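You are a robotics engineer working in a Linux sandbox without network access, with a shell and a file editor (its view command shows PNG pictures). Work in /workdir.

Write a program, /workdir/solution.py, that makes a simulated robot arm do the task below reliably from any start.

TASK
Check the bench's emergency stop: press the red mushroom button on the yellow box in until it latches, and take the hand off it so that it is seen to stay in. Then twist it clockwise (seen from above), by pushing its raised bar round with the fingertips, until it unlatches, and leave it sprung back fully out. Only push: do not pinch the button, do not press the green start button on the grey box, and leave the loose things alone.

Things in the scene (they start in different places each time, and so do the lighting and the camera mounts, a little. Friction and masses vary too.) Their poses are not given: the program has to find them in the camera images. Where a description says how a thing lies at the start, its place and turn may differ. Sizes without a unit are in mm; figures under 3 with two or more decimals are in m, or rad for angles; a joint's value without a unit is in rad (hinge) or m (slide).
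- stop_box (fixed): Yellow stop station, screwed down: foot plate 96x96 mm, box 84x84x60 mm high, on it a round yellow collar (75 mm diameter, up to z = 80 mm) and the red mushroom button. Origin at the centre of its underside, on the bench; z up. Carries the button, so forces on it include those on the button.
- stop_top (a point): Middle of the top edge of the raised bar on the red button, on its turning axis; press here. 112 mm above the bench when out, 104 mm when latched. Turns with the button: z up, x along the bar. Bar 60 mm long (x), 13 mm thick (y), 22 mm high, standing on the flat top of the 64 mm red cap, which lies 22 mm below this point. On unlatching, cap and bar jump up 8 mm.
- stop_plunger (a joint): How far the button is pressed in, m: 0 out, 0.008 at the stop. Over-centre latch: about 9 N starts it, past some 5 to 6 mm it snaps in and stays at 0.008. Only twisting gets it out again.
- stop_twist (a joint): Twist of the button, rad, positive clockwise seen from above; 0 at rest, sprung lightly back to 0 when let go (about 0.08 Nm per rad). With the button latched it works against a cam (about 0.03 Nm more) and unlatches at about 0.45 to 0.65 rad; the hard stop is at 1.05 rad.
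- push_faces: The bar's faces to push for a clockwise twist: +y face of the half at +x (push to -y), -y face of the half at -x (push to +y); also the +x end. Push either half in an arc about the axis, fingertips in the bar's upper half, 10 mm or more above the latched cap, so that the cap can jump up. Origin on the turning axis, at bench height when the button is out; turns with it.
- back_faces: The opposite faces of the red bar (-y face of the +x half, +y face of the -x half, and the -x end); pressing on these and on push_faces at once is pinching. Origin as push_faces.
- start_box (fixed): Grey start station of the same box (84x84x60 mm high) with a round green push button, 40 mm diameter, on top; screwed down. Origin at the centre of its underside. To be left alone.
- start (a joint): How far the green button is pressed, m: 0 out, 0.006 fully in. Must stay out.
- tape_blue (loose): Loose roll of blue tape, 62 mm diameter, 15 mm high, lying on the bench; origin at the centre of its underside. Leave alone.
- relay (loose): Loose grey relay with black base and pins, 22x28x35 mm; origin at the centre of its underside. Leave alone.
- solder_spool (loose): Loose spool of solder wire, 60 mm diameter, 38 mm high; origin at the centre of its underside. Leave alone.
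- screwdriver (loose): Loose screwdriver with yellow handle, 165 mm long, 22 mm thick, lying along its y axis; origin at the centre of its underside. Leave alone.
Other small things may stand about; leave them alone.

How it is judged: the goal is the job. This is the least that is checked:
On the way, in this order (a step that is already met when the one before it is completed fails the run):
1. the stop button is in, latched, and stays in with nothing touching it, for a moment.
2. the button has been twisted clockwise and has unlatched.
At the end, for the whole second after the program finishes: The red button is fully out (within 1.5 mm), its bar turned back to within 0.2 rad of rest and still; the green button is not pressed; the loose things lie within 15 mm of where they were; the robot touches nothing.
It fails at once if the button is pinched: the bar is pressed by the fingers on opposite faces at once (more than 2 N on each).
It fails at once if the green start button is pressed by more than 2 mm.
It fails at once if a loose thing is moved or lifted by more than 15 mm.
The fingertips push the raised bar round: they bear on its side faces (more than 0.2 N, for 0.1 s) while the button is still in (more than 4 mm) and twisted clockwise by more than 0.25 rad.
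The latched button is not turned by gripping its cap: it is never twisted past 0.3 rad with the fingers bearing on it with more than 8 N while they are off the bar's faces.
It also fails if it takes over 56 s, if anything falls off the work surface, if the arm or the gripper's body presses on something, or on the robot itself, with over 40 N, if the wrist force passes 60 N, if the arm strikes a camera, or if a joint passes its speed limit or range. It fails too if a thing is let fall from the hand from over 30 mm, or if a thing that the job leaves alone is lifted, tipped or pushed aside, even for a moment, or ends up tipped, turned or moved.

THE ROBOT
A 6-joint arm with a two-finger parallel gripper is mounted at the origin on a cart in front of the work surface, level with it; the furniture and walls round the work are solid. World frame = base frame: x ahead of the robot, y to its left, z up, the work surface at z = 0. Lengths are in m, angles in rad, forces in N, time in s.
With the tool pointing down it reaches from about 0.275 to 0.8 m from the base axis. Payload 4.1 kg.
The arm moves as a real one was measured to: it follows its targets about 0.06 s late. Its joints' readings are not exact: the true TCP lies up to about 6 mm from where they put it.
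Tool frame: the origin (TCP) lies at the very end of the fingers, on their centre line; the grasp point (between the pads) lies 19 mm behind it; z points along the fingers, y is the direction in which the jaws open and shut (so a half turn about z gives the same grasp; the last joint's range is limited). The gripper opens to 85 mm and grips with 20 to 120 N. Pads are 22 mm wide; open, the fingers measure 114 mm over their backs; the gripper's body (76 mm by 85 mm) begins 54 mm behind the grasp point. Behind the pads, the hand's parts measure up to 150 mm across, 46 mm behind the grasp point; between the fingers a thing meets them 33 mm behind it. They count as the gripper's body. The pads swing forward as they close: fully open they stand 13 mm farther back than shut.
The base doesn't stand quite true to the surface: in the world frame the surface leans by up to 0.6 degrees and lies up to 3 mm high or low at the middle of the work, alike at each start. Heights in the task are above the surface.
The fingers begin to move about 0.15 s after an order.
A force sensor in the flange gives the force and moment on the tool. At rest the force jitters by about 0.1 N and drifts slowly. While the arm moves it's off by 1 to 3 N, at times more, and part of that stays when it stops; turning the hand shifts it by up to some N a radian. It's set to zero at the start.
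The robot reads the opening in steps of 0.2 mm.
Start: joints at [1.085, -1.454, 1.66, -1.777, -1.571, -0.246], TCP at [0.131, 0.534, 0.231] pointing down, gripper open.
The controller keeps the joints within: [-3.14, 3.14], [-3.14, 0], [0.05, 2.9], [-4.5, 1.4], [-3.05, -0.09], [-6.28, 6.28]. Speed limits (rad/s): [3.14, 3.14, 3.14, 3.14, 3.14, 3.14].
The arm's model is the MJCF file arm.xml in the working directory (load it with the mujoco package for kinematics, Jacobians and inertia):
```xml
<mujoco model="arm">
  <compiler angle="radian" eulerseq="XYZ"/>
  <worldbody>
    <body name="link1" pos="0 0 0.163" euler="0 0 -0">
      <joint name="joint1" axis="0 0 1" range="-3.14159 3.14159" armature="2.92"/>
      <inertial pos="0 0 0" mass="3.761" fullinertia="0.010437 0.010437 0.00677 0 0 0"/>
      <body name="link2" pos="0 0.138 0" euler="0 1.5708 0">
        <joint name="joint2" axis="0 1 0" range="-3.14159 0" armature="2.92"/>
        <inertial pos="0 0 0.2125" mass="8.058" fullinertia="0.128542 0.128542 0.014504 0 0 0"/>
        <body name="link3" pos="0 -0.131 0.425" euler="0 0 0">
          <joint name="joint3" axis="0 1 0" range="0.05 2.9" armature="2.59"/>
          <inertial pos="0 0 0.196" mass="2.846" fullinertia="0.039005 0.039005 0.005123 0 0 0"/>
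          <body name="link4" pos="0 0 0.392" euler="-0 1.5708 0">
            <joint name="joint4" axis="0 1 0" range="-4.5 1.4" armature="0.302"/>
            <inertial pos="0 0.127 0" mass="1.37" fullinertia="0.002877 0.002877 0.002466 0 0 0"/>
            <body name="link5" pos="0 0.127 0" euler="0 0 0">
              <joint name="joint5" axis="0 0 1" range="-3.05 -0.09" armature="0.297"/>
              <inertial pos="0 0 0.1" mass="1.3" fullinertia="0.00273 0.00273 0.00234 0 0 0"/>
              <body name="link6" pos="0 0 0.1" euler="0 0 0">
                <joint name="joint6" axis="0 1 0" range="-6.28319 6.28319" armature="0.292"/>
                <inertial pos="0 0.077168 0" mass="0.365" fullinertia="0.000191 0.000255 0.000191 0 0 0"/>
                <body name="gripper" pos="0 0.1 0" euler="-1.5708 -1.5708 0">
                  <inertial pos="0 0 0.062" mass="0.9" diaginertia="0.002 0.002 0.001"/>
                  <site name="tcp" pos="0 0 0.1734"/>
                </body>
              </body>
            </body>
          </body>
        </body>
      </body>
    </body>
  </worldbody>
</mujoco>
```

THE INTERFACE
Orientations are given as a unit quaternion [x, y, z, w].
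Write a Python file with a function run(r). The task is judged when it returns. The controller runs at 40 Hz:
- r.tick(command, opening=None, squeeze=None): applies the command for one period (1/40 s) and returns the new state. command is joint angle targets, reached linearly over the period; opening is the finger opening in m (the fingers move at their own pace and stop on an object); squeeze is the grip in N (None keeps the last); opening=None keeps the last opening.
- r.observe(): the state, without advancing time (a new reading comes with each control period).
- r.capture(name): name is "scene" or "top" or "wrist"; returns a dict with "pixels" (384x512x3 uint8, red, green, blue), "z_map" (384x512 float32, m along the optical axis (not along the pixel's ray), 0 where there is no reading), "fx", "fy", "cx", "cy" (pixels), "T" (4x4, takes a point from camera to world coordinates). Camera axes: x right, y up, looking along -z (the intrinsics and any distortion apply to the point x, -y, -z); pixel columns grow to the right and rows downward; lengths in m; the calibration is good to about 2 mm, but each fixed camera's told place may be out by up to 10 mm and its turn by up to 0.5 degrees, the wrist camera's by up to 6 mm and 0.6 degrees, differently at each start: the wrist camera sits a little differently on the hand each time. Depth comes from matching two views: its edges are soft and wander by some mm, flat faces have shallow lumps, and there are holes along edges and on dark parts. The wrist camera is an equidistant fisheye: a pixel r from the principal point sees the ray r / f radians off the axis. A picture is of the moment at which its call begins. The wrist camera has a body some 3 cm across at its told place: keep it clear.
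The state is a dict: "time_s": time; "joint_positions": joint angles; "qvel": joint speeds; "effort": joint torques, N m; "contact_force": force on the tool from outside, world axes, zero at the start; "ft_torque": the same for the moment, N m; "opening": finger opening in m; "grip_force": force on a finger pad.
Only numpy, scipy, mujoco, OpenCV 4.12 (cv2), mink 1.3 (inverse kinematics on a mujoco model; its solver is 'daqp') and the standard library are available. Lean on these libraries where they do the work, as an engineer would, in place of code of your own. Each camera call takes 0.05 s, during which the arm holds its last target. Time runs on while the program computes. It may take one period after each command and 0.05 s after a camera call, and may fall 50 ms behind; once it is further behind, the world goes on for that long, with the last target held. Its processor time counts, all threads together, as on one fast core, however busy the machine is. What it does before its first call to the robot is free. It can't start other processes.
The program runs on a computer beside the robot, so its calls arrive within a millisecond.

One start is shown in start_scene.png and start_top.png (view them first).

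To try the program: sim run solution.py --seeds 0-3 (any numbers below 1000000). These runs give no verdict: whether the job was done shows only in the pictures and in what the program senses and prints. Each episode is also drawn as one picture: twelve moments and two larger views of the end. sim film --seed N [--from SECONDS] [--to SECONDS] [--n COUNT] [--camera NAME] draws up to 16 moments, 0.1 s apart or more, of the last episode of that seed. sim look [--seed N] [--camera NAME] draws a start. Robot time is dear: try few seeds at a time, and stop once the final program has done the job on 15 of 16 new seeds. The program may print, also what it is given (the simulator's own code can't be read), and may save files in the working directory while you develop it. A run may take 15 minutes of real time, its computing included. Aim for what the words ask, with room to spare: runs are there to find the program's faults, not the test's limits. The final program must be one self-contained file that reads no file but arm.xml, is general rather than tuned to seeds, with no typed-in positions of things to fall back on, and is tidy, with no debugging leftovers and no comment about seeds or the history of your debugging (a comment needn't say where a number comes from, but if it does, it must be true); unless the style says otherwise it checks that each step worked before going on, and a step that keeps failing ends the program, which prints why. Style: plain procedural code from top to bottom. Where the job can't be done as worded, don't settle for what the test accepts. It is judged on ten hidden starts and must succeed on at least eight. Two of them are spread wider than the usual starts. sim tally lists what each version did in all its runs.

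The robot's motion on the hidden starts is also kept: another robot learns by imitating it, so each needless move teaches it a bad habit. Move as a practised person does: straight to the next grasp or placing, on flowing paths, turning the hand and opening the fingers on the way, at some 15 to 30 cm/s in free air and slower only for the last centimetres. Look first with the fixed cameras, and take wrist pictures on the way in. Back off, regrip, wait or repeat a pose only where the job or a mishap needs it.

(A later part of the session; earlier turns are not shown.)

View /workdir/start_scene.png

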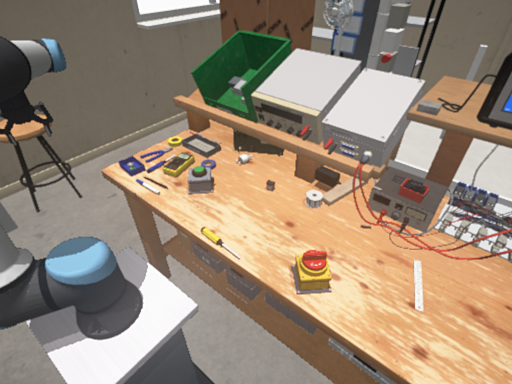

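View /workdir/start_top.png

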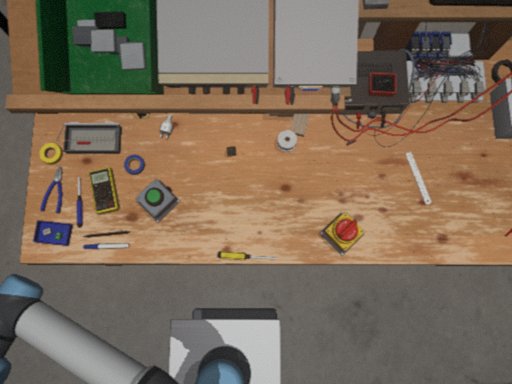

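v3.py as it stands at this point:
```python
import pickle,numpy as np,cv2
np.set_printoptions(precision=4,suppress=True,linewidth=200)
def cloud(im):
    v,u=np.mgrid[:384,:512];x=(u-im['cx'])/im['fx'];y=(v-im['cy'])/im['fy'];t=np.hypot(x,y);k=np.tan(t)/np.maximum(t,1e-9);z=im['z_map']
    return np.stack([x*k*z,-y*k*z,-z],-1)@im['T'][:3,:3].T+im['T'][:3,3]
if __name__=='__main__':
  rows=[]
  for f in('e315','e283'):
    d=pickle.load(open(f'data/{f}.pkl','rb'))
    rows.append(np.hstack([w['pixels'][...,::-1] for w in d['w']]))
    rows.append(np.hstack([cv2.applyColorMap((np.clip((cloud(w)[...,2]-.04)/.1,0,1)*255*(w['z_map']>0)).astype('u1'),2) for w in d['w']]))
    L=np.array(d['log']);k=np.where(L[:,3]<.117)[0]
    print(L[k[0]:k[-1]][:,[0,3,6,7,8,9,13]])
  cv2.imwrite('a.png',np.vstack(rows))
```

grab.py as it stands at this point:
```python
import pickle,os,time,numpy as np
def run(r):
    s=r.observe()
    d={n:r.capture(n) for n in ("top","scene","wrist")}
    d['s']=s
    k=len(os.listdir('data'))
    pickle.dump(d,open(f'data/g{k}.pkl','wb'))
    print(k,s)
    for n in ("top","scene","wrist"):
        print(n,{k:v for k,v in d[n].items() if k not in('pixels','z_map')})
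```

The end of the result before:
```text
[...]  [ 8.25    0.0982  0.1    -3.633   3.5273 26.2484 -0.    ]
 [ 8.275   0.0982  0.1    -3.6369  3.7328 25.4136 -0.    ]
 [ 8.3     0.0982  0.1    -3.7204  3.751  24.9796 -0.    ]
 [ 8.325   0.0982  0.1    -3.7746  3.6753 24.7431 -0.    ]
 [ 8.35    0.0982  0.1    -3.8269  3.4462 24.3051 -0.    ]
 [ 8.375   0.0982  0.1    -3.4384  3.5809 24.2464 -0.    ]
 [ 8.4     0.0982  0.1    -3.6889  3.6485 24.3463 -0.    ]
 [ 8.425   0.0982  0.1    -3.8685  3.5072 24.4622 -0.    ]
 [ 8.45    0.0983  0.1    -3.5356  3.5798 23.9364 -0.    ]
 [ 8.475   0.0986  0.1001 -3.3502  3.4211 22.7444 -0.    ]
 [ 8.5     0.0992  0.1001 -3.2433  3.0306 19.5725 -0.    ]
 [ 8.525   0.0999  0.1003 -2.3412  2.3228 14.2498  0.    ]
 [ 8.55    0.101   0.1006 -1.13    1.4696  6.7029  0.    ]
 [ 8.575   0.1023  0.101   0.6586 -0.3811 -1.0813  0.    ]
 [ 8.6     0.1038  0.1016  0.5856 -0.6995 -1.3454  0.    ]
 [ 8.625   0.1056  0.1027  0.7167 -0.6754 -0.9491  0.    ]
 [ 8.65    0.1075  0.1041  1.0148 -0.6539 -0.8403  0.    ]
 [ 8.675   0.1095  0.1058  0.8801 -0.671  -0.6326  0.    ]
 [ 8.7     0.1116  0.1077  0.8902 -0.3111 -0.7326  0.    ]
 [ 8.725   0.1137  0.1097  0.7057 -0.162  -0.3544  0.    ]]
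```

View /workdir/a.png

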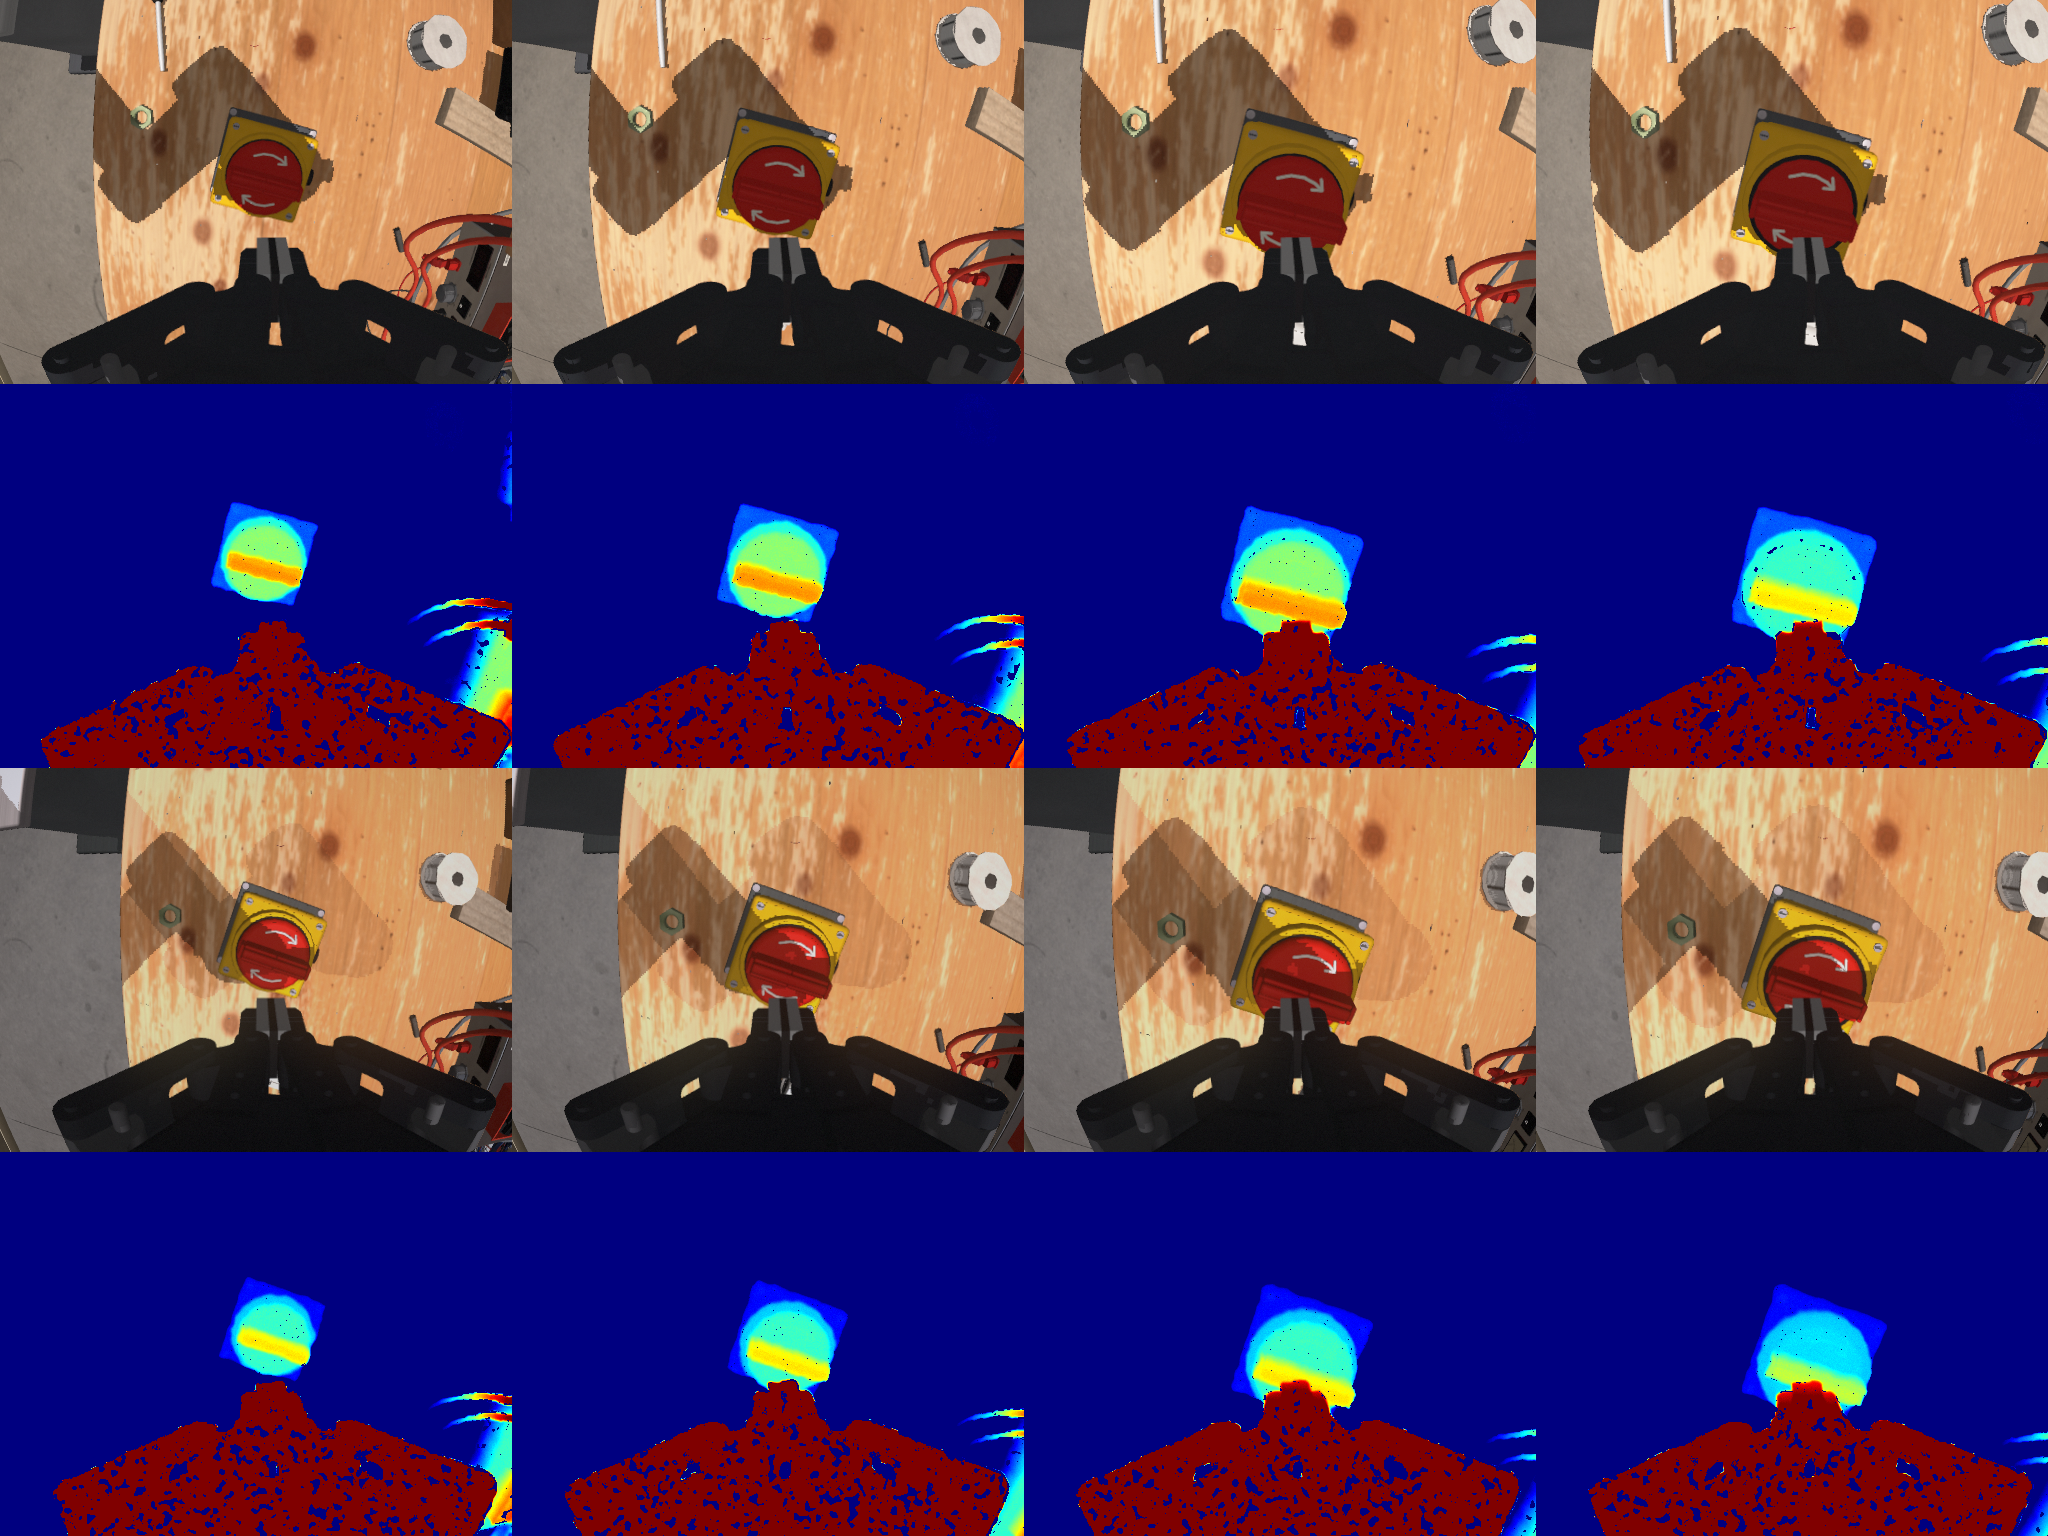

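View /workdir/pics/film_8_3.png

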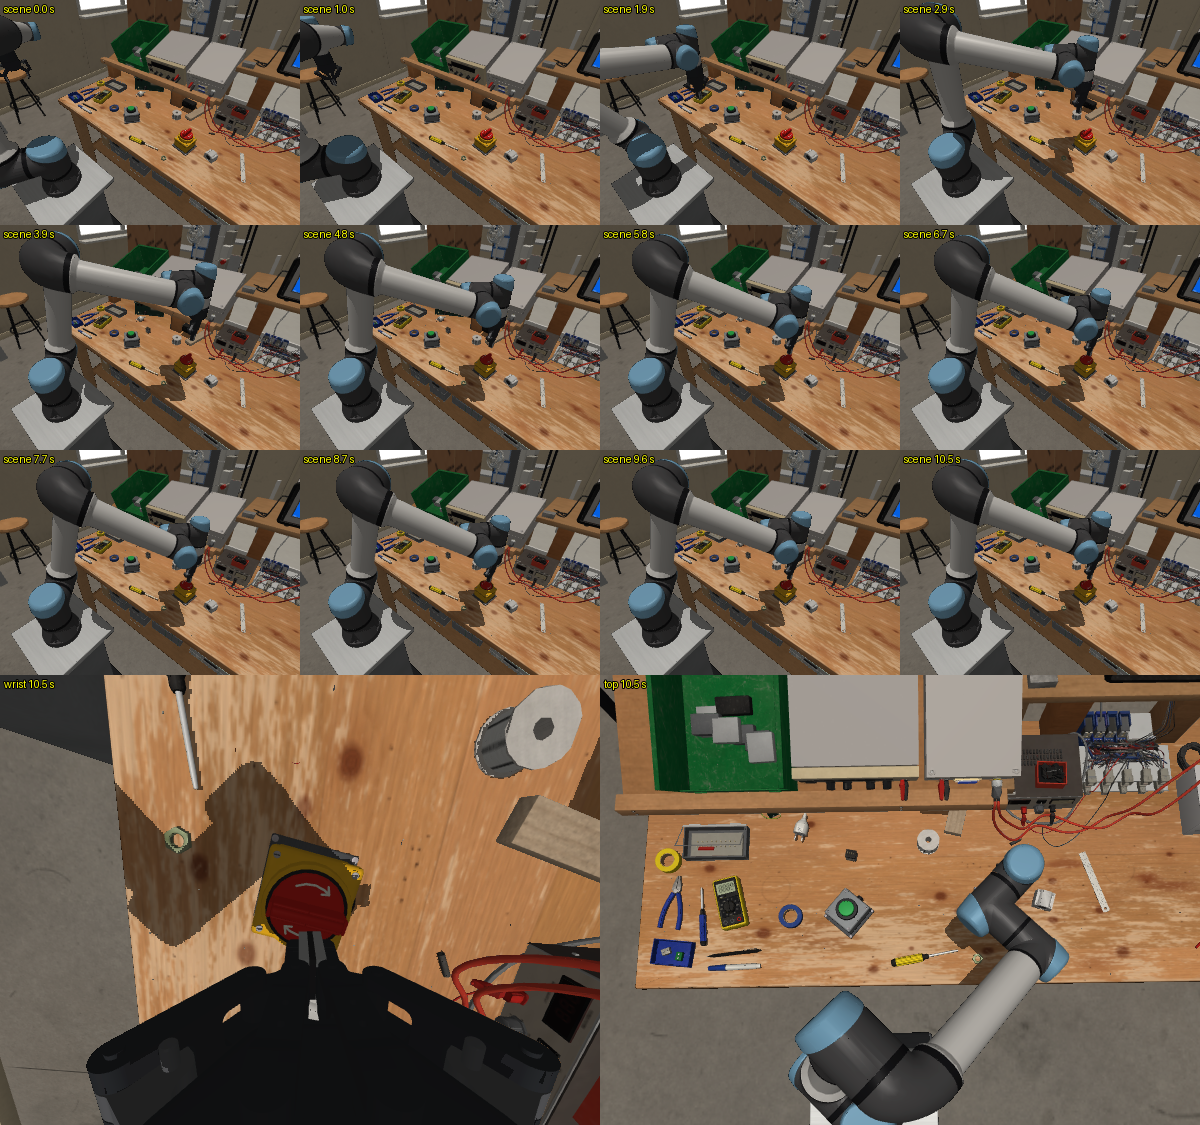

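```bash
cd /workdir; cat > v4.py <<'E'
from v3 import *
rows=[]
for f in('e315','e283'):
    d=pickle.load(open(f'data/{f}.pkl','rb'));row=[]
    for w in d['w']:
        P=cloud(w);ok=w['z_map']>0;Tt=w['tcp'];Q=(P-Tt[:3,3])@Tt[:3,:3]
        hsv=cv2.cvtColor(w['pixels'],cv2.COLOR_RGB2HSV)
        red=((hsv[...,0]<7)|(hsv[...,0]>170))&(hsv[...,1]>130)&ok&(np.hypot(Q[...,0],Q[...,1])<.05)
        p=P[red];top=np.percentile(p[:,2],92);b=p[p[:,2]>top-.006];cap=p[abs(p[:,2]-top+.022)<.005]
        yel=ok&(hsv[...,0]>15)&(hsv[...,0]<35)&(hsv[...,1]>150)&(np.hypot(Q[...,0],Q[...,1])<.06)&(abs(P[...,2]-.06)<.012)
        e=np.linalg.eigh(np.cov(b[:,:2].T))[1][:,1]
        rc=cv2.minAreaRect((b[:,:2]*1000).astype('f4'))
        print(f,Tt[2,3].round(3),'bar',b.mean(0),np.arctan(e[1]/e[0]).round(3),np.round(rc[0],1),np.round(rc[1],1),'cap',np.median(cap[:,2]).round(4),cv2.minEnclosingCircle((cap[:,:2]*1000).astype('f4')),'box',np.median(P[yel][:,2]).round(4))
        fin=ok&~red&(np.hypot(Q[...,0],Q[...,1])<.035)&(Q[...,2]<.01)&(Q[...,2]>-.04)
        q=Q[fin]*1000
        im=np.zeros((300,480,3),'u1')
        for a,off in((0,120),(1,360)):
            im[:,off]=60;im[240]=60
            im[np.clip(240+q[:,2]*5,0,299).astype(int),np.clip(off+q[:,a]*5,0,479).astype(int)]=255
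        row.append(np.vstack([cv2.resize((np.clip(w['pixels'][215:295,235:315,::-1]/255.,0,1)**.6*255).astype('u1'),(480,480),interpolation=0),im]))
    rows.append(np.hstack(row))
cv2.imwrite('a.png',np.vstack(rows))
E
python v4.py
```

View /workdir/a.png

```text
e315 0.21 bar [ 0.5067 -0.3065  0.1119] -0.141 [ 519.5 -306.6] [22.7 83.4] cap 0.0912 ((507.437744140625, -307.8858947753906), 32.88497543334961) box 0.0612
e315 0.17 bar [ 0.5062 -0.3063  0.1113] -0.15 [ 507.  -307.5] [13.9 58.6] cap 0.0911 ((508.4083251953125, -308.04010009765625), 33.3266716003418) box 0.0612
e315 0.13 bar [ 0.5069 -0.306   0.1112] -0.142 [ 506.4 -313.4] [26.2 59.8] cap 0.091 ((510.0603332519531, -308.31951904296875), 34.65545654296875) box 0.061
e315 0.125 bar [ 0.5067 -0.3061  0.103 ] -0.142 [ 506.7 -312.9] [25.3 59.5] cap 0.083 ((506.910400390625, -308.1888427734375), 31.70886993408203) box 0.0611
e283 0.21 bar [ 0.4823 -0.2827  0.103 ] -0.233 [ 483.  -284.1] [14.2 58.8] cap 0.0827 ((484.9592590332031, -284.8805847167969), 33.952415466308594) box 0.0534
e283 0.17 bar [ 0.4821 -0.2827  0.1031] -0.244 [ 481.3 -290.8] [28.4 58.8] cap 0.0829 ((483.78594970703125, -284.52471923828125), 32.60242462158203) box 0.0533
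e283 0.13 bar [ 0.4824 -0.281   0.1042] -0.236 [ 483.6 -283.1] [22.9 59.9] cap 0.083 ((486.718017578125, -285.4250183105469), 35.285186767578125) box 0.0532
e283 0.125 bar [ 0.4826 -0.2813  0.0961] -0.233 [ 483.5 -283.9] [24.5 59.9] cap 0.0748 ((487.22161865234375, -285.80029296875), 35.14798355102539) box 0.0533
```

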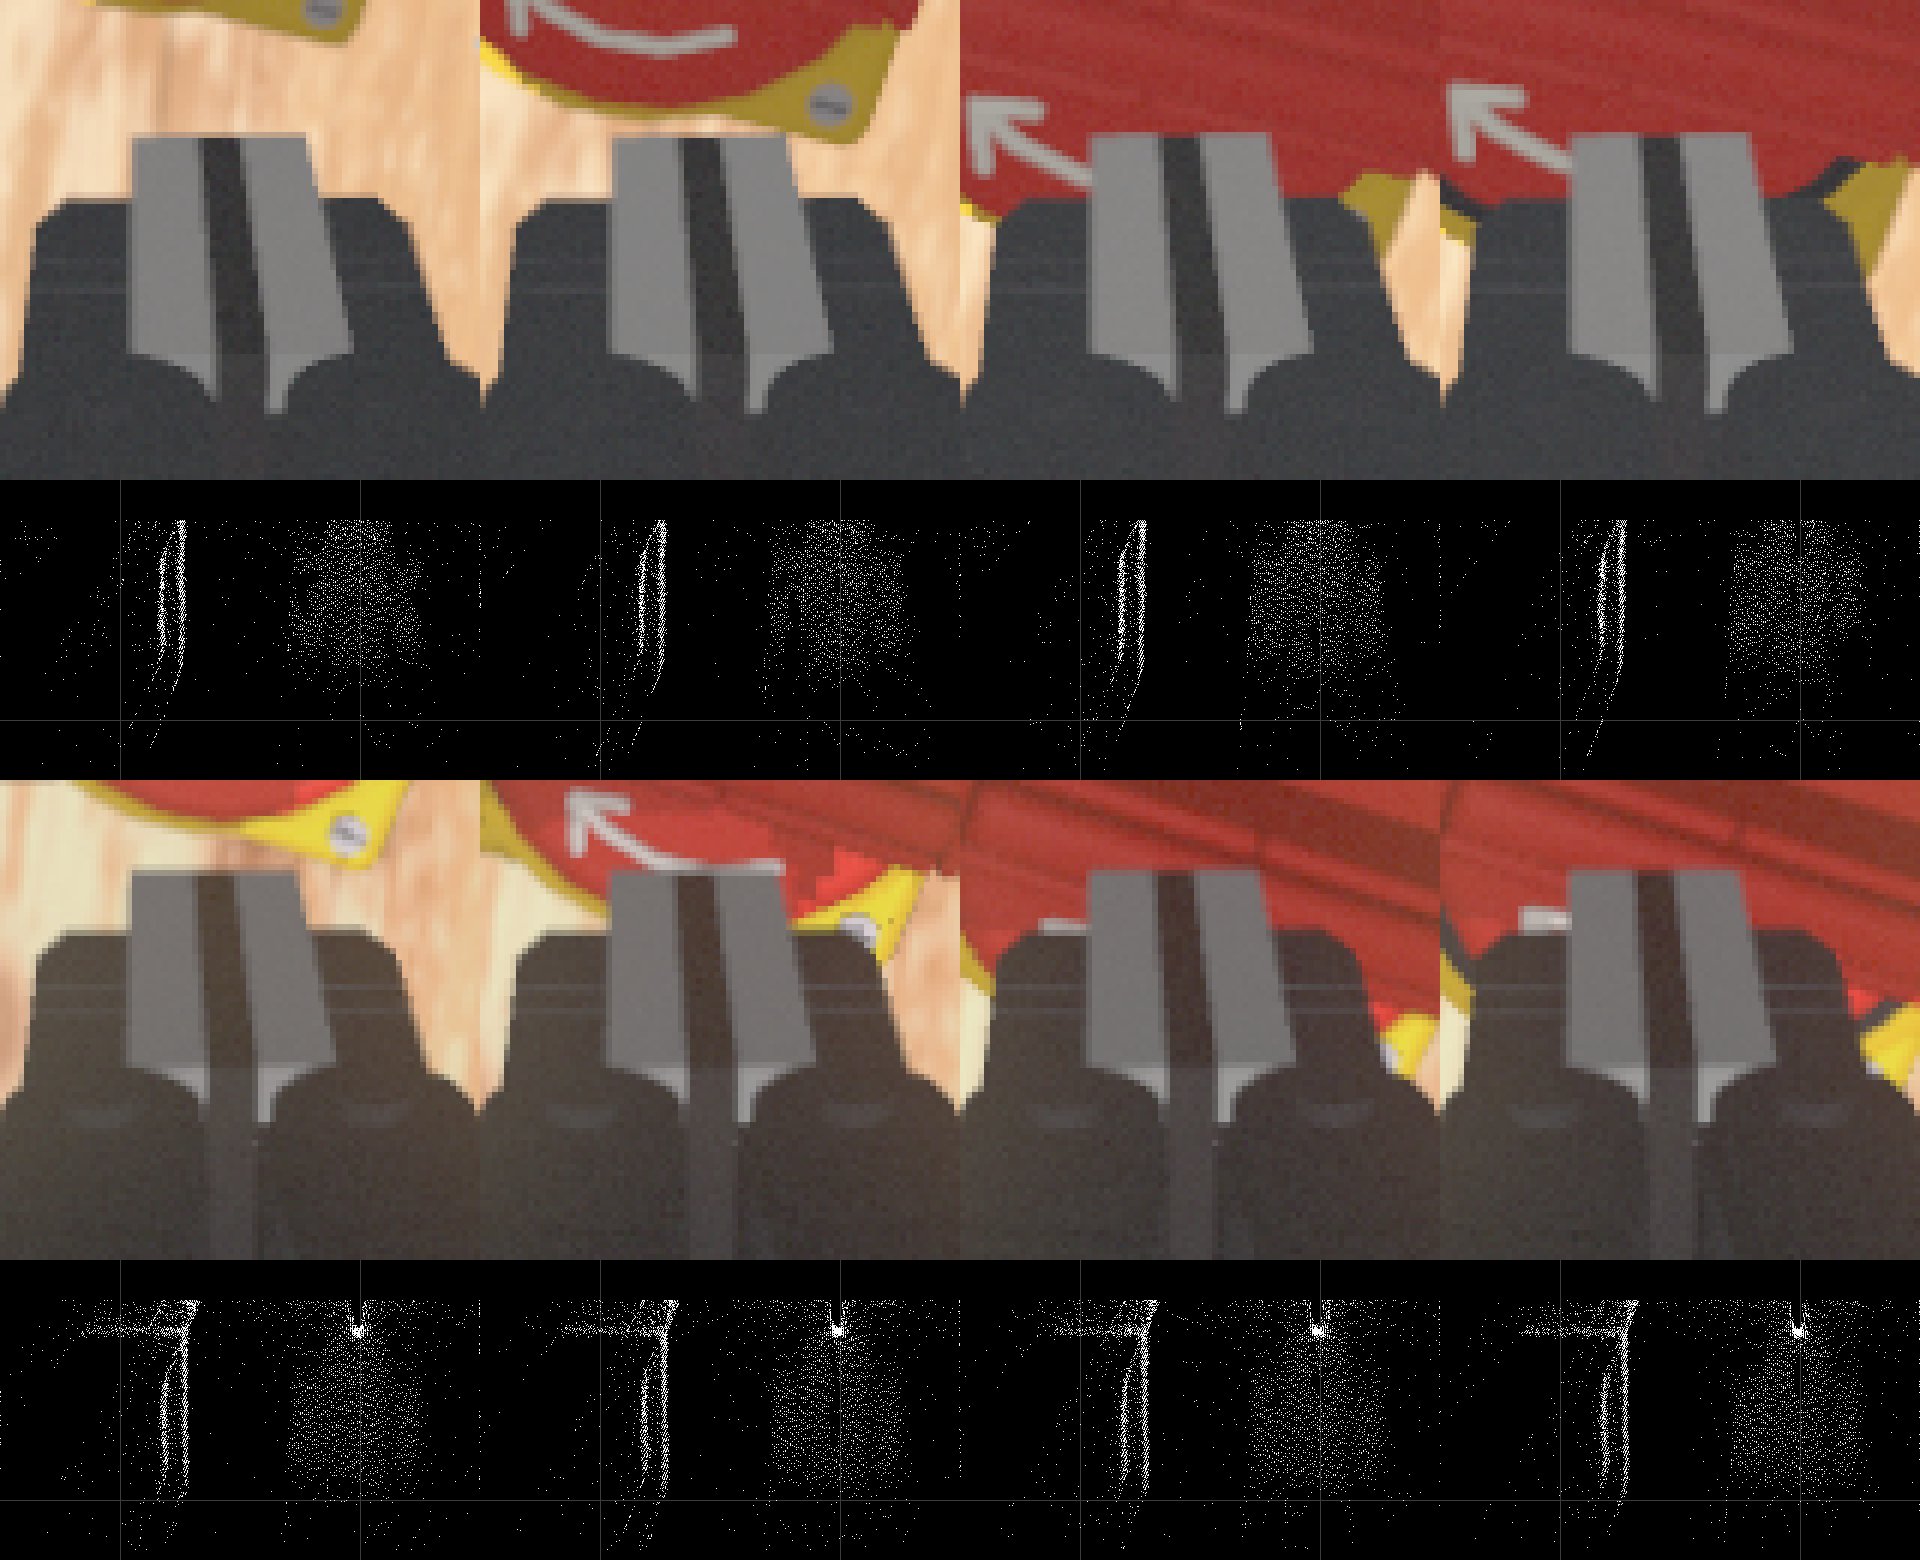

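```bash
cd /workdir; cat > v5.py <<'E'
from v3 import *
d=pickle.load(open(f'data/e315.pkl','rb'));w=d['w'][0]
P=cloud(w);ok=w['z_map']>0;Tt=w['tcp'];Q=((P-Tt[:3,3])@Tt[:3,:3])[ok]*1000
for z in range(-120,0,8):
    q=Q[(Q[:,2]>z)&(Q[:,2]<z+8)&(abs(Q[:,1])<90)&(abs(Q[:,0])<60)]
    if len(q)>30:
        o=q[abs(q[:,1])>np.percentile(abs(q[:,1]),85)]
        print(z,len(q),'y',np.percentile(q[:,1],[1,99]).round(1),'x',np.percentile(q[:,0],[50,99]).round(1),'outer x',np.percentile(o[:,0],90).round(1))
E
python v5.py
```

```text
-104 2203 y [-57.2  56.1] x [20.7 22.3] outer x 14.0
-96 7446 y [-59.4  58.9] x [13.2 20.3] outer x 15.2
-88 6292 y [-56.6  56.5] x [13.5 19.5] outer x 14.3
-80 5524 y [-51.   50.1] x [13.2 19.4] outer x 14.1
-72 2941 y [-46.2  46.9] x [13.2 19.1] outer x 14.1
-64 3957 y [-40.1  40.9] x [10.5 14.7] outer x 13.7
-56 1945 y [-42.7  42.1] x [13.  15.6] outer x 13.8
-48 1019 y [-40.6  48.3] x [ 8.6 14.9] outer x 10.6
-40 511 y [-56.9  51.6] x [12.1 13.1] outer x 5.8
-32 572 y [-51.1  44.2] x [11.7 13. ] outer x 8.3
-24 500 y [-34.3  36.3] x [ 9.3 13.2] outer x 8.6
-16 256 y [-43.7  21.8] x [11.1 12.9] outer x 7.0
-8 48 y [-73.6  63.4] x [ 7.9 11.5] outer x -13.6
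```

```bash
cd /workdir; cat > solution.py <<'E'
"""Check the emergency stop: press it in, let go, push its bar round until it springs out.

The fingers stay shut and serve as one fingertip, so the bar cannot be pinched.
A pose is [x, y, z, yaw]: the TCP, pointing down, and the heading of the tool's
x axis, which is the side that the wrist camera is on.
"""
import itertools

import cv2
import mink
import mujoco
import numpy as np
from scipy.interpolate import BSpline
from scipy.spatial import cKDTree

DT = 1 / 40
TRIES = 3

# The stop station.
BOX_TOP = 0.060
CAP_OUT = 0.090
BAR_HEIGHT = 0.022
BAR_HALF_LENGTH = 0.030
BAR_HALF_THICKNESS = 0.0065
STROKE = 0.008

# The shut hand: half sizes of the two pads together, and balls (x, y, z, radius) round the rest.
PAD_X, PAD_Y = 0.011, 0.007
HAND_BALLS = np.array([
    [0.0, 0.048, -0.092, 0.020], [0.0, -0.048, -0.092, 0.020],
    [0.0, 0.028, -0.062, 0.018], [0.0, -0.028, -0.062, 0.018],
    [0.0, 0.0, -0.115, 0.045], [0.0, 0.0, -0.170, 0.045],
    [0.071, -0.006, -0.143, 0.025]])
CLEARANCE = 0.020

# The twist. The pads' outer corner leads, so that it alone bears on the bar, short of the bar's end.
PUSH_RADIUS = 0.0235
PUSH_LEAD = 0.22
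PUSH_DEPTH = 0.0085      # fingertips below the top of the latched bar
TWIST_START = -0.22      # just clear of the bar
TWIST_END = 0.82         # between unlatching (0.65 at most) and the hard stop (1.05)

# Heights above the bar, and speeds.
LOOK_HEIGHT = 0.085
HOVER_HEIGHT = 0.012
FREE_SPEED = 0.28
PRESS_SPEED = 0.018
PUSH_SPEED = 0.035
ACCELERATION = 0.5
TURN_ARM = 0.2           # in timing a path, one radian of hand turn counts as this many metres
SHORT_TURN_ARM = 0.03    # the same, for the slow twist

cv2.setNumThreads(1)
MODEL = mujoco.MjModel.from_xml_path("arm.xml")
COMMANDED = mink.Configuration(MODEL)
MEASURED = mink.Configuration(MODEL)
TCP_TASK = mink.FrameTask("tcp", "site", position_cost=1.0, orientation_cost=1.0)


# ---------------------------------------------------------------- geometry

def wrap(angle, period=2 * np.pi):
    return (angle + period / 2) % period - period / 2


def heading(angle):
    return np.array([np.cos(angle), np.sin(angle)])


def tool_rotation(yaw):
    c, s = np.cos(yaw), np.sin(yaw)
    return np.array([[c, s, 0.0], [s, -c, 0.0], [0.0, 0.0, -1.0]])


def raised(pose, height):
    return pose + [0.0, 0.0, height, 0.0]


def spline(*poses):
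    """A smooth path from the first pose to the last, rounding off those between."""
    degree = min(3, len(poses) - 1)
    knots = np.r_[np.zeros(degree), np.linspace(0, 1, len(poses) - degree + 1), np.ones(degree)]
    return BSpline(knots, np.array(poses), degree)(np.linspace(0, 1, 300))


def push_pose(centre, spoke, facing, z, twist):
    """The pose that holds the bar at a clockwise twist.

    spoke is the heading, at rest, of the half that is pushed; facing is +1 if the
    camera's side of the pads does the pushing and -1 if the other side does.
    """
    out = spoke - twist
    corner = centre + PUSH_RADIUS * heading(out) + BAR_HALF_THICKNESS * heading(out + np.pi / 2)
    pads = out - PUSH_LEAD
    tcp = corner - PAD_Y * heading(pads) + PAD_X * heading(pads + np.pi / 2)
    return np.r_[tcp, z, pads - facing * np.pi / 2]


def approach_path(start, look):
    """From the start to the look pose, keeping away from the base and ending on the way down."""
    above = np.r_[look[:2], max(start[2], look[2] + 0.05), look[3]]
    middle = (start + above) / 2
    middle[:2] *= max(1.0, 0.45 / np.linalg.norm(middle[:2]))
    return spline(start, middle, above, look)


# ---------------------------------------------------------------- motion

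def tcp_transform(state):
    MEASURED.update(state["joint_positions"])
    return MEASURED.get_transform_frame_to_world("tcp", "site").as_matrix()


def tick(r, arm, pose):
    """Command a pose for one period, with the fingers shut."""
    rotation = mink.SO3.from_matrix(tool_rotation(pose[3]))
    TCP_TASK.set_target(mink.SE3.from_rotation_and_translation(rotation, pose[:3]))
    for _ in range(2):
        COMMANDED.integrate_inplace(mink.solve_ik(COMMANDED, [TCP_TASK], 1.0, "daqp", 1e-9), 1.0)
    state = r.tick(COMMANDED.q, opening=0.0, squeeze=60.0)
    arm["pose"] = pose
    arm["forces"].append(state["contact_force"])
    return state


def hold(r, arm, seconds):
    arm["speed"] = 0.0
    for _ in range(round(seconds / DT)):
        tick(r, arm, arm["pose"])


def recent_force(arm):
    return np.mean(arm["forces"][-6:], axis=0)


def follow(r, arm, path, speed, end_speed=0.0, max_force=15.0, turn_arm=TURN_ARM):
    """Run along a path, carrying on from the present speed. False if a force stopped the arm."""
    steps = np.diff(path, axis=0) * [1.0, 1.0, 1.0, turn_arm]
    lengths = np.linalg.norm(steps, axis=1)
    along = np.r_[0.0, np.cumsum(lengths)]
    bend = np.linalg.norm(np.diff(steps / lengths[:, None], axis=0), axis=1) / lengths[1:]
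    limit = np.r_[speed, np.minimum(speed, np.sqrt(2 * ACCELERATION / (bend + 1e-9))), end_speed]
    for i in range(len(lengths) - 1, -1, -1):
        limit[i] = min(limit[i], np.sqrt(limit[i + 1] ** 2 + 2 * ACCELERATION * lengths[i]))

    rest_force = recent_force(arm)
    done = 0.0
    while done < along[-1]:
        allowed = np.interp(done + arm["speed"] * DT / 2, along, limit)
        arm["speed"] = max(min(allowed, arm["speed"] + ACCELERATION * DT), ACCELERATION * DT / 2)
        done += arm["speed"] * DT
        state = tick(r, arm, np.array([np.interp(done, along, column) for column in path.T]))
        if np.linalg.norm(state["contact_force"] - rest_force) > max_force:
            arm["speed"] = 0.0
            return False
    arm["speed"] = end_speed
    return True


def press(r, arm):
    """Press down through the latch's snap to the stop. The TCP's height there, or None."""
    rest_force = recent_force(arm)[2]
    lowest = arm["pose"][2] - HOVER_HEIGHT - STROKE - 0.012
    touch = None
    arm["speed"] = 0.0
    while arm["pose"][2] > lowest:
        state = tick(r, arm, raised(arm["pose"], -PRESS_SPEED * DT))
        force = state["contact_force"][2] - rest_force
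        z = tcp_transform(state)[2, 3]
        if touch is None and force > 4.0:
            touch = z
        if force > 25.0 or (touch is not None and touch - z > 0.75 * STROKE and force > 7.0):
            return z
    return None


# ---------------------------------------------------------------- vision

def point_cloud(picture, fisheye):
    """World points and HSV colours, as images, and the mask of pixels that have a depth."""
    depth = picture["z_map"]
    x = (np.arange(depth.shape[1], dtype=np.float32)[None, :] - picture["cx"]) / picture["fx"]
    y = (np.arange(depth.shape[0], dtype=np.float32)[:, None] - picture["cy"]) / picture["fy"]
    scale = depth
    if fisheye:
        angle = np.maximum(np.hypot(x, y), 1e-6)
        scale = depth * np.tan(angle) / angle
    points = cv2.transform(np.dstack([x * scale, -y * scale, -depth]), picture["T"][:3])
    return points, cv2.cvtColor(picture["pixels"], cv2.COLOR_RGB2HSV), depth > 0


def is_red(hsv):
    return ((hsv[..., 0] < 8) | (hsv[..., 0] > 168)) & (hsv[..., 1] > 110)


def is_yellow(hsv):
    return (hsv[..., 0] > 14) & (hsv[..., 0] < 42) & (hsv[..., 1] > 110)


def long_axis(offsets):
    x, y = np.linalg.eigh(offsets.T @ offsets)[1][:, 1]
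    return np.arctan2(y, x)


def find_station(picture):
    """The button as a fixed camera sees it, a red patch on a yellow box, with what stands tall near it."""
    points, hsv, valid = point_cloud(picture, fisheye=False)
    z = points[..., 2]
    reachable = valid & (np.hypot(points[..., 0], points[..., 1]) < 0.85)
    red = reachable & is_red(hsv) & (z > 0.06) & (z < 0.14)
    yellow = points[reachable & is_yellow(hsv) & (z > 0.03) & (z < 0.10)]
    patches = cv2.morphologyEx(red.astype(np.uint8), cv2.MORPH_CLOSE, np.ones((3, 3)))
    patches = cv2.morphologyEx(patches, cv2.MORPH_OPEN, np.ones((5, 5)))
    count, labels = cv2.connectedComponents(patches)

    button, best = None, 25
    for label in range(1, count):
        patch = points[red & (labels == label)]
        if len(patch) > best:
            near = np.linalg.norm(yellow[:, :2] - np.median(patch[:, :2], axis=0), axis=1) < 0.06
            score = min(len(patch), near.sum())
            if score > best:
                button, best = patch, score
    if button is None:
        return None

    centre = button[:, :2].mean(axis=0)
    bar = button[button[:, 2] > np.percentile(button[:, 2], 75), :2]
    tall = points[valid & (z > 0.135)]
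    return {"centre": centre, "angle": long_axis(bar - bar.mean(axis=0)), "top": CAP_OUT + BAR_HEIGHT,
            "obstacles": tall[np.linalg.norm(tall[:, :2] - centre, axis=1) < 0.2]}


def camera_error(points, tcp):
    """How far the wrist camera misplaces things sideways, from where it sees the shut pads."""
    local = (points - tcp[:3, 3]) @ tcp[:3, :3]
    fingers = local[(np.abs(local[:, :2]) < 0.026).all(axis=1) & (np.abs(local[:, 2] + 0.020) < 0.007)]
    if len(fingers) < 100:
        return None
    y = np.mean(np.percentile(fingers[:, 1], [10, 90]))
    x = np.median(fingers[np.abs(fingers[:, 1] - y) < PAD_Y / 2, 0]) - PAD_X
    return tcp[:3, :2] @ [x, y]


def look_at_button(r, near):
    """Measure the button with the wrist camera. None if it is not seen."""
    tcp = tcp_transform(r.observe())
    points, hsv, valid = point_cloud(r.capture("wrist"), fisheye=True)
    valid &= np.hypot(points[..., 0] - near[0], points[..., 1] - near[1]) < 0.10
    points, hsv = points[valid], hsv[valid]
    error = camera_error(points, tcp)
    if error is None:
        return None
    points = points - error
    distance = np.linalg.norm(points[:, :2] - near, axis=1)
    z = points[:, 2]

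    box = z[is_yellow(hsv) & (distance < 0.065) & (np.abs(z - BOX_TOP) < 0.015)]
    if len(box) < 100:
        return None
    box_top = np.median(box)
    above_cap = z - box_top - (CAP_OUT - BOX_TOP)
    red = is_red(hsv) & (distance < 0.055)
    cap = above_cap[red & (above_cap > -STROKE - 0.004) & (above_cap < 0.004)]
    if len(cap) < 100:
        return None
    sunk = -np.median(cap)
    bar = points[red & (np.abs(above_cap + sunk - BAR_HEIGHT) < 0.005), :2]
    if len(bar) < 100:
        return None

    angle = long_axis(bar - bar.mean(axis=0))
    axes = np.array([heading(angle), heading(angle + np.pi / 2)])
    low, high = np.percentile(bar @ axes.T, [3, 97], axis=0)
    return {"centre": (low + high) / 2 @ axes, "angle": angle, "sunk": sunk, "bar": bar,
            "length": high[0] - low[0], "top": box_top + CAP_OUT - BOX_TOP + BAR_HEIGHT - sunk}


# ---------------------------------------------------------------- planning

def choose_hand(start, station):
    """Which half to push, with which side of the pads, and the hand's yaw for the press.

    Takes the least turning that keeps the hand clear of the shelf. Returns spoke and facing
    as in push_pose, and the extra yaw of the press over that at the start of the twist.
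    """
    centre, top = station["centre"], station["top"] - STROKE
    obstacles = cKDTree(station["obstacles"])
    best, best_cost = None, np.inf
    for half, facing, extra in itertools.product((0.0, np.pi), (1, -1), np.linspace(-0.75, 0.75, 7)):
        spoke = station["angle"] + half
        yaw = push_pose(centre, spoke, facing, top, TWIST_START)[3] + extra
        turn = wrap(yaw - start[3])
        spoke += start[3] + turn - yaw
        poses = [np.r_[centre, top, yaw]]
        poses += [push_pose(centre, spoke, facing, top - PUSH_DEPTH, twist)
                  for twist in np.linspace(TWIST_START, TWIST_END, 4)]
        poses += [raised(pose, h) for pose in (poses[0], poses[-1]) for h in (0.03, 0.06, LOOK_HEIGHT)]
        balls = np.array([pose[:3] + HAND_BALLS[:, :3] @ tool_rotation(pose[3]).T for pose in poses])
        # The fifth nearest point, so that stray depth readings do not count.
        distance = obstacles.query(balls, k=[5], distance_upper_bound=0.07)[0][..., 0]
        lack = max(0.0, CLEARANCE - (distance - HAND_BALLS[:, 3]).min())
        cost = abs(turn) + 2 * abs(extra) + 300 * lack + 0.3 * (facing < 0)
        if cost < best_cost:
            best, best_cost = (spoke, facing, extra), cost
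    return best


# ---------------------------------------------------------------- the job

def run(r):
    state = r.observe()
    COMMANDED.update(state["joint_positions"])
    tcp = tcp_transform(state)
    start = np.r_[tcp[:3, 3], np.arctan2(tcp[1, 0], tcp[0, 0])]
    arm = {"pose": start, "speed": 0.0, "forces": [state["contact_force"]]}

    # Find the stop station with the fixed cameras.
    for camera in ("top", "scene") * TRIES:
        station = find_station(r.capture(camera))
        if station is not None:
            break
    else:
        print("Stopped: the fixed cameras do not show a red button on a yellow box.")
        return
    centre = station["centre"]
    spoke, facing, extra = choose_hand(start, station)

    # Go over it, shutting the fingers, and measure it on the way down.
    yaw = push_pose(centre, spoke, facing, 0.0, TWIST_START)[3] + extra
    look = np.r_[centre, station["top"] + LOOK_HEIGHT, yaw]
    if not follow(r, arm, approach_path(start, look), FREE_SPEED, end_speed=0.08):
        print("Stopped: the hand met something on the way to the button.")
        return
    for _ in range(TRIES):
        seen = look_at_button(r, centre)
        if seen is not None and abs(seen["length"] / 2 - BAR_HALF_LENGTH) < 0.006:
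            break
        if seen is not None:
            centre = seen["centre"]
        follow(r, arm, spline(arm["pose"], np.r_[centre, arm["pose"][2] + 0.02, yaw]), FREE_SPEED)
    else:
        print("Stopped: the wrist camera does not show the whole bar.")
        return
    centre, top = seen["centre"], seen["top"]
    spoke += wrap(seen["angle"] - spoke, np.pi)
    beside = push_pose(centre, spoke, facing, top, TWIST_START)
    hover = np.r_[centre, top + HOVER_HEIGHT, beside[3] + extra]

    # Press it in, lift off towards the side of the bar, and watch that it stays in.
    for _ in range(TRIES):
        path = spline(arm["pose"], raised(hover, 0.4 * (arm["pose"][2] - hover[2])), hover)
        follow(r, arm, path, 0.15, end_speed=PRESS_SPEED, max_force=6.0)
        bottom = press(r, arm)
        beside[2] = arm["pose"][2] + 0.022
        path = spline(arm["pose"], raised(arm["pose"], 0.022), beside)
        follow(r, arm, path, 0.12, max_force=40.0)
        hold(r, arm, 0.4)
        seen = look_at_button(r, centre)
        if bottom is not None and seen is not None and seen["sunk"] > 0.7 * STROKE:
            break
    else:
        print("Stopped: the button was not seen to stay in after pressing.")
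        return
    print(f"Latched: untouched, the button stands {seen['sunk'] * 1000:.1f} mm in.")

    # Lower the fingertips beside the bar, push it round, lift off, and see that it has sprung out.
    z = bottom - PUSH_DEPTH
    for attempt in range(TRIES):
        twists = np.linspace(TWIST_START - 0.1 * attempt, TWIST_END + 0.08 * attempt, 100)
        arc = np.array([push_pose(centre, spoke, facing, z, twist) for twist in twists])
        path = spline(arm["pose"], raised(arc[0], 0.8 * (arm["pose"][2] - z)), raised(arc[0], 0.02), arc[0])
        if follow(r, arm, path, 0.06, max_force=6.0):
            follow(r, arm, arc, PUSH_SPEED, max_force=12.0, turn_arm=SHORT_TURN_ARM)
        away = np.r_[centre, top + LOOK_HEIGHT, arm["pose"][3]]
        path = spline(arm["pose"], raised(arm["pose"], 0.05), away)
        follow(r, arm, path, 0.18, max_force=40.0)
        hold(r, arm, 0.1)
        seen = look_at_button(r, centre)
        if seen is not None and seen["sunk"] < 0.0015:
            break
    else:
        print("Stopped: the button was not seen to spring out after twisting.")
        return

    # The bar must have turned back by itself.
    for _ in range(TRIES):
        twist = np.inf if seen is None else wrap(spoke - long_axis(seen["bar"] - centre), np.pi)
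        if abs(twist) < 0.15:
            print(f"Done: the button is out ({seen['sunk'] * 1000:.1f} mm in), its bar {twist:.2f} rad from rest.")
            return
        hold(r, arm, 0.5)
        seen = look_at_button(r, centre)
    print("Stopped: the button is out, but its bar was not seen to turn back to rest.")
E
cat > tail.py <<'E'

_run=run
_look=look_at_button
_choose=choose_hand
def run(r):
    import pickle,types,time
    global look_at_button,choose_hand
    np.set_printoptions(precision=4,suppress=True)
    log=[];pics=[];info={}
    def tk(q,**k):
        s=r.tick(q,**k);T=tcp_transform(s)
        log.append(np.r_[s['time_s'],T[:3,3],np.arctan2(T[1,0],T[0,0]),s['contact_force'],s['ft_torque'],s['joint_positions']]);return s
    def cap(n):
        s=r.observe();p=r.capture(n);p['name']=n;p['tcp']=tcp_transform(s);p['t']=s['time_s'];pics.append(p);return p
    def lk(rr,near):
        s=_look(rr,near);print(round(pics[-1]['t'],2),s and {k:np.round(v,4) for k,v in s.items() if k!='bar'});info.setdefault('seen',[]).append(s);return s
    def ch(a,b):
        c=_choose(a,b);print(b['centre'],round(b['angle'],3),np.array(c));info['hand']=c;info['c']=b['centre'];return c
    look_at_button=lk;choose_hand=ch
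    _run(types.SimpleNamespace(tick=tk,observe=r.observe,capture=cap))
    name='data/r%d_%d.pkl'%tuple(info['c']*1000);print(name)
    pickle.dump(dict(log=np.array(log),pics=pics,**info),open(name,'wb'))
E
cat > off.py <<'E'
import pickle,time,types,numpy as np,solution as S
np.set_printoptions(precision=4,suppress=True)
start=np.array([.1306,.5342,.2313,1.331])
for k in range(6):
    d=pickle.load(open(f'data/g{k}.pkl','rb'))
    for n in('top','scene'):
        t=time.process_time();s=S.find_station(d[n]);t1=time.process_time();c=S.choose_hand(start,s);t2=time.process_time()
        print(k,n,s['centre'],round(s['angle'],2),len(s['obstacles']),np.array(c),round(t1-t,3),round(t2-t1,3))
for f in('e315','e283'):
    d=pickle.load(open(f'data/{f}.pkl','rb'));c=S.find_station(d['top'])['centre']
    for w in d['w']:
        S.tcp_transform=lambda s:w['tcp']
        t=time.process_time();s=S.look_at_button(types.SimpleNamespace(observe=lambda:0,capture=lambda n:w),c)
        print({k:np.round(v,4) for k,v in s.items() if k!='bar'},time.process_time()-t)
E
python off.py
```

```text
0 top [0.6168 0.1663] 2.55 3563 [2.5457 1.     0.    ] 0.008 0.005
0 scene [0.6007 0.1691] 2.66 2113 [2.6567 1.     0.    ] 0.005 0.005
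1 top [ 0.4069 -0.209 ] -2.49 0 [3.7886 1.     0.    ] 0.005 0.004
1 scene [ 0.393  -0.2192] -2.53 0 [3.7519 1.     0.    ] 0.005 0.004
2 top [0.6347 0.0006] 2.4 6474 [2.4014 1.     0.    ] 0.005 0.006
2 scene [ 0.6426 -0.0164] 2.47 4243 [2.4702 1.     0.    ] 0.005 0.007
3 top [ 0.5084 -0.3163] 2.89 0 [2.8913 1.     0.    ] 0.005 0.004
3 scene [ 0.5    -0.3116] 2.94 0 [2.9369 1.     0.    ] 0.005 0.004
4 top [ 0.4367 -0.3553] 2.41 0 [2.4094 1.     0.    ] 0.006 0.005
4 scene [ 0.4378 -0.3595] 2.43 0 [2.4338 1.     0.    ] 0.005 0.005
5 top [ 0.476  -0.2834] 2.89 0 [2.8891 1.     0.    ] 0.005 0.005
5 scene [ 0.4736 -0.2878] 2.71 0 [2.7071 1.     0.    ] 0.005 0.004
{'centre': array([ 0.5075, -0.3084]), 'angle': np.float64(2.9963), 'sunk': np.float64(0.0001), 'length': np.float64(0.0519), 'top': np.float64(0.1131)} 0.007233227999999814
{'centre': array([ 0.507 , -0.3083]), 'angle': np.float64(2.9921), 'sunk': np.float64(0.0001), 'length': np.float64(0.0523), 'top': np.float64(0.113)} 0.007709819000000007
{'centre': array([ 0.5081, -0.3081]), 'angle': np.float64(2.9973), 'sunk': np.float64(0.0001), 'length': np.float64(0.0533), 'top': np.float64(0.113)} 0.008509349999999971
{'centre': array([ 0.5085, -0.3081]), 'angle': np.float64(2.9987), 'sunk': np.float64(0.0079), 'length': np.float64(0.0536), 'top': np.float64(0.1051)} 0.008276179999999966
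{'centre': array([ 0.4838, -0.2854]), 'angle': np.float64(2.9065), 'sunk': np.float64(0.0012), 'length': np.float64(0.0526), 'top': np.float64(0.1047)} 0.007750419000000175
{'centre': array([ 0.4837, -0.2852]), 'angle': np.float64(2.899), 'sunk': np.float64(0.001), 'length': np.float64(0.0525), 'top': np.float64(0.1048)} 0.007717028999999931
{'centre': array([ 0.4841, -0.2846]), 'angle': np.float64(2.9066), 'sunk': np.float64(0.0007), 'length': np.float64(0.0543), 'top': np.float64(0.1049)} 0.008584409999999876
{'centre': array([ 0.484 , -0.2847]), 'angle': np.float64(2.9081), 'sunk': np.float64(0.0087), 'length': np.float64(0.0535), 'top': np.float64(0.097)} 0.009041540000000126
```

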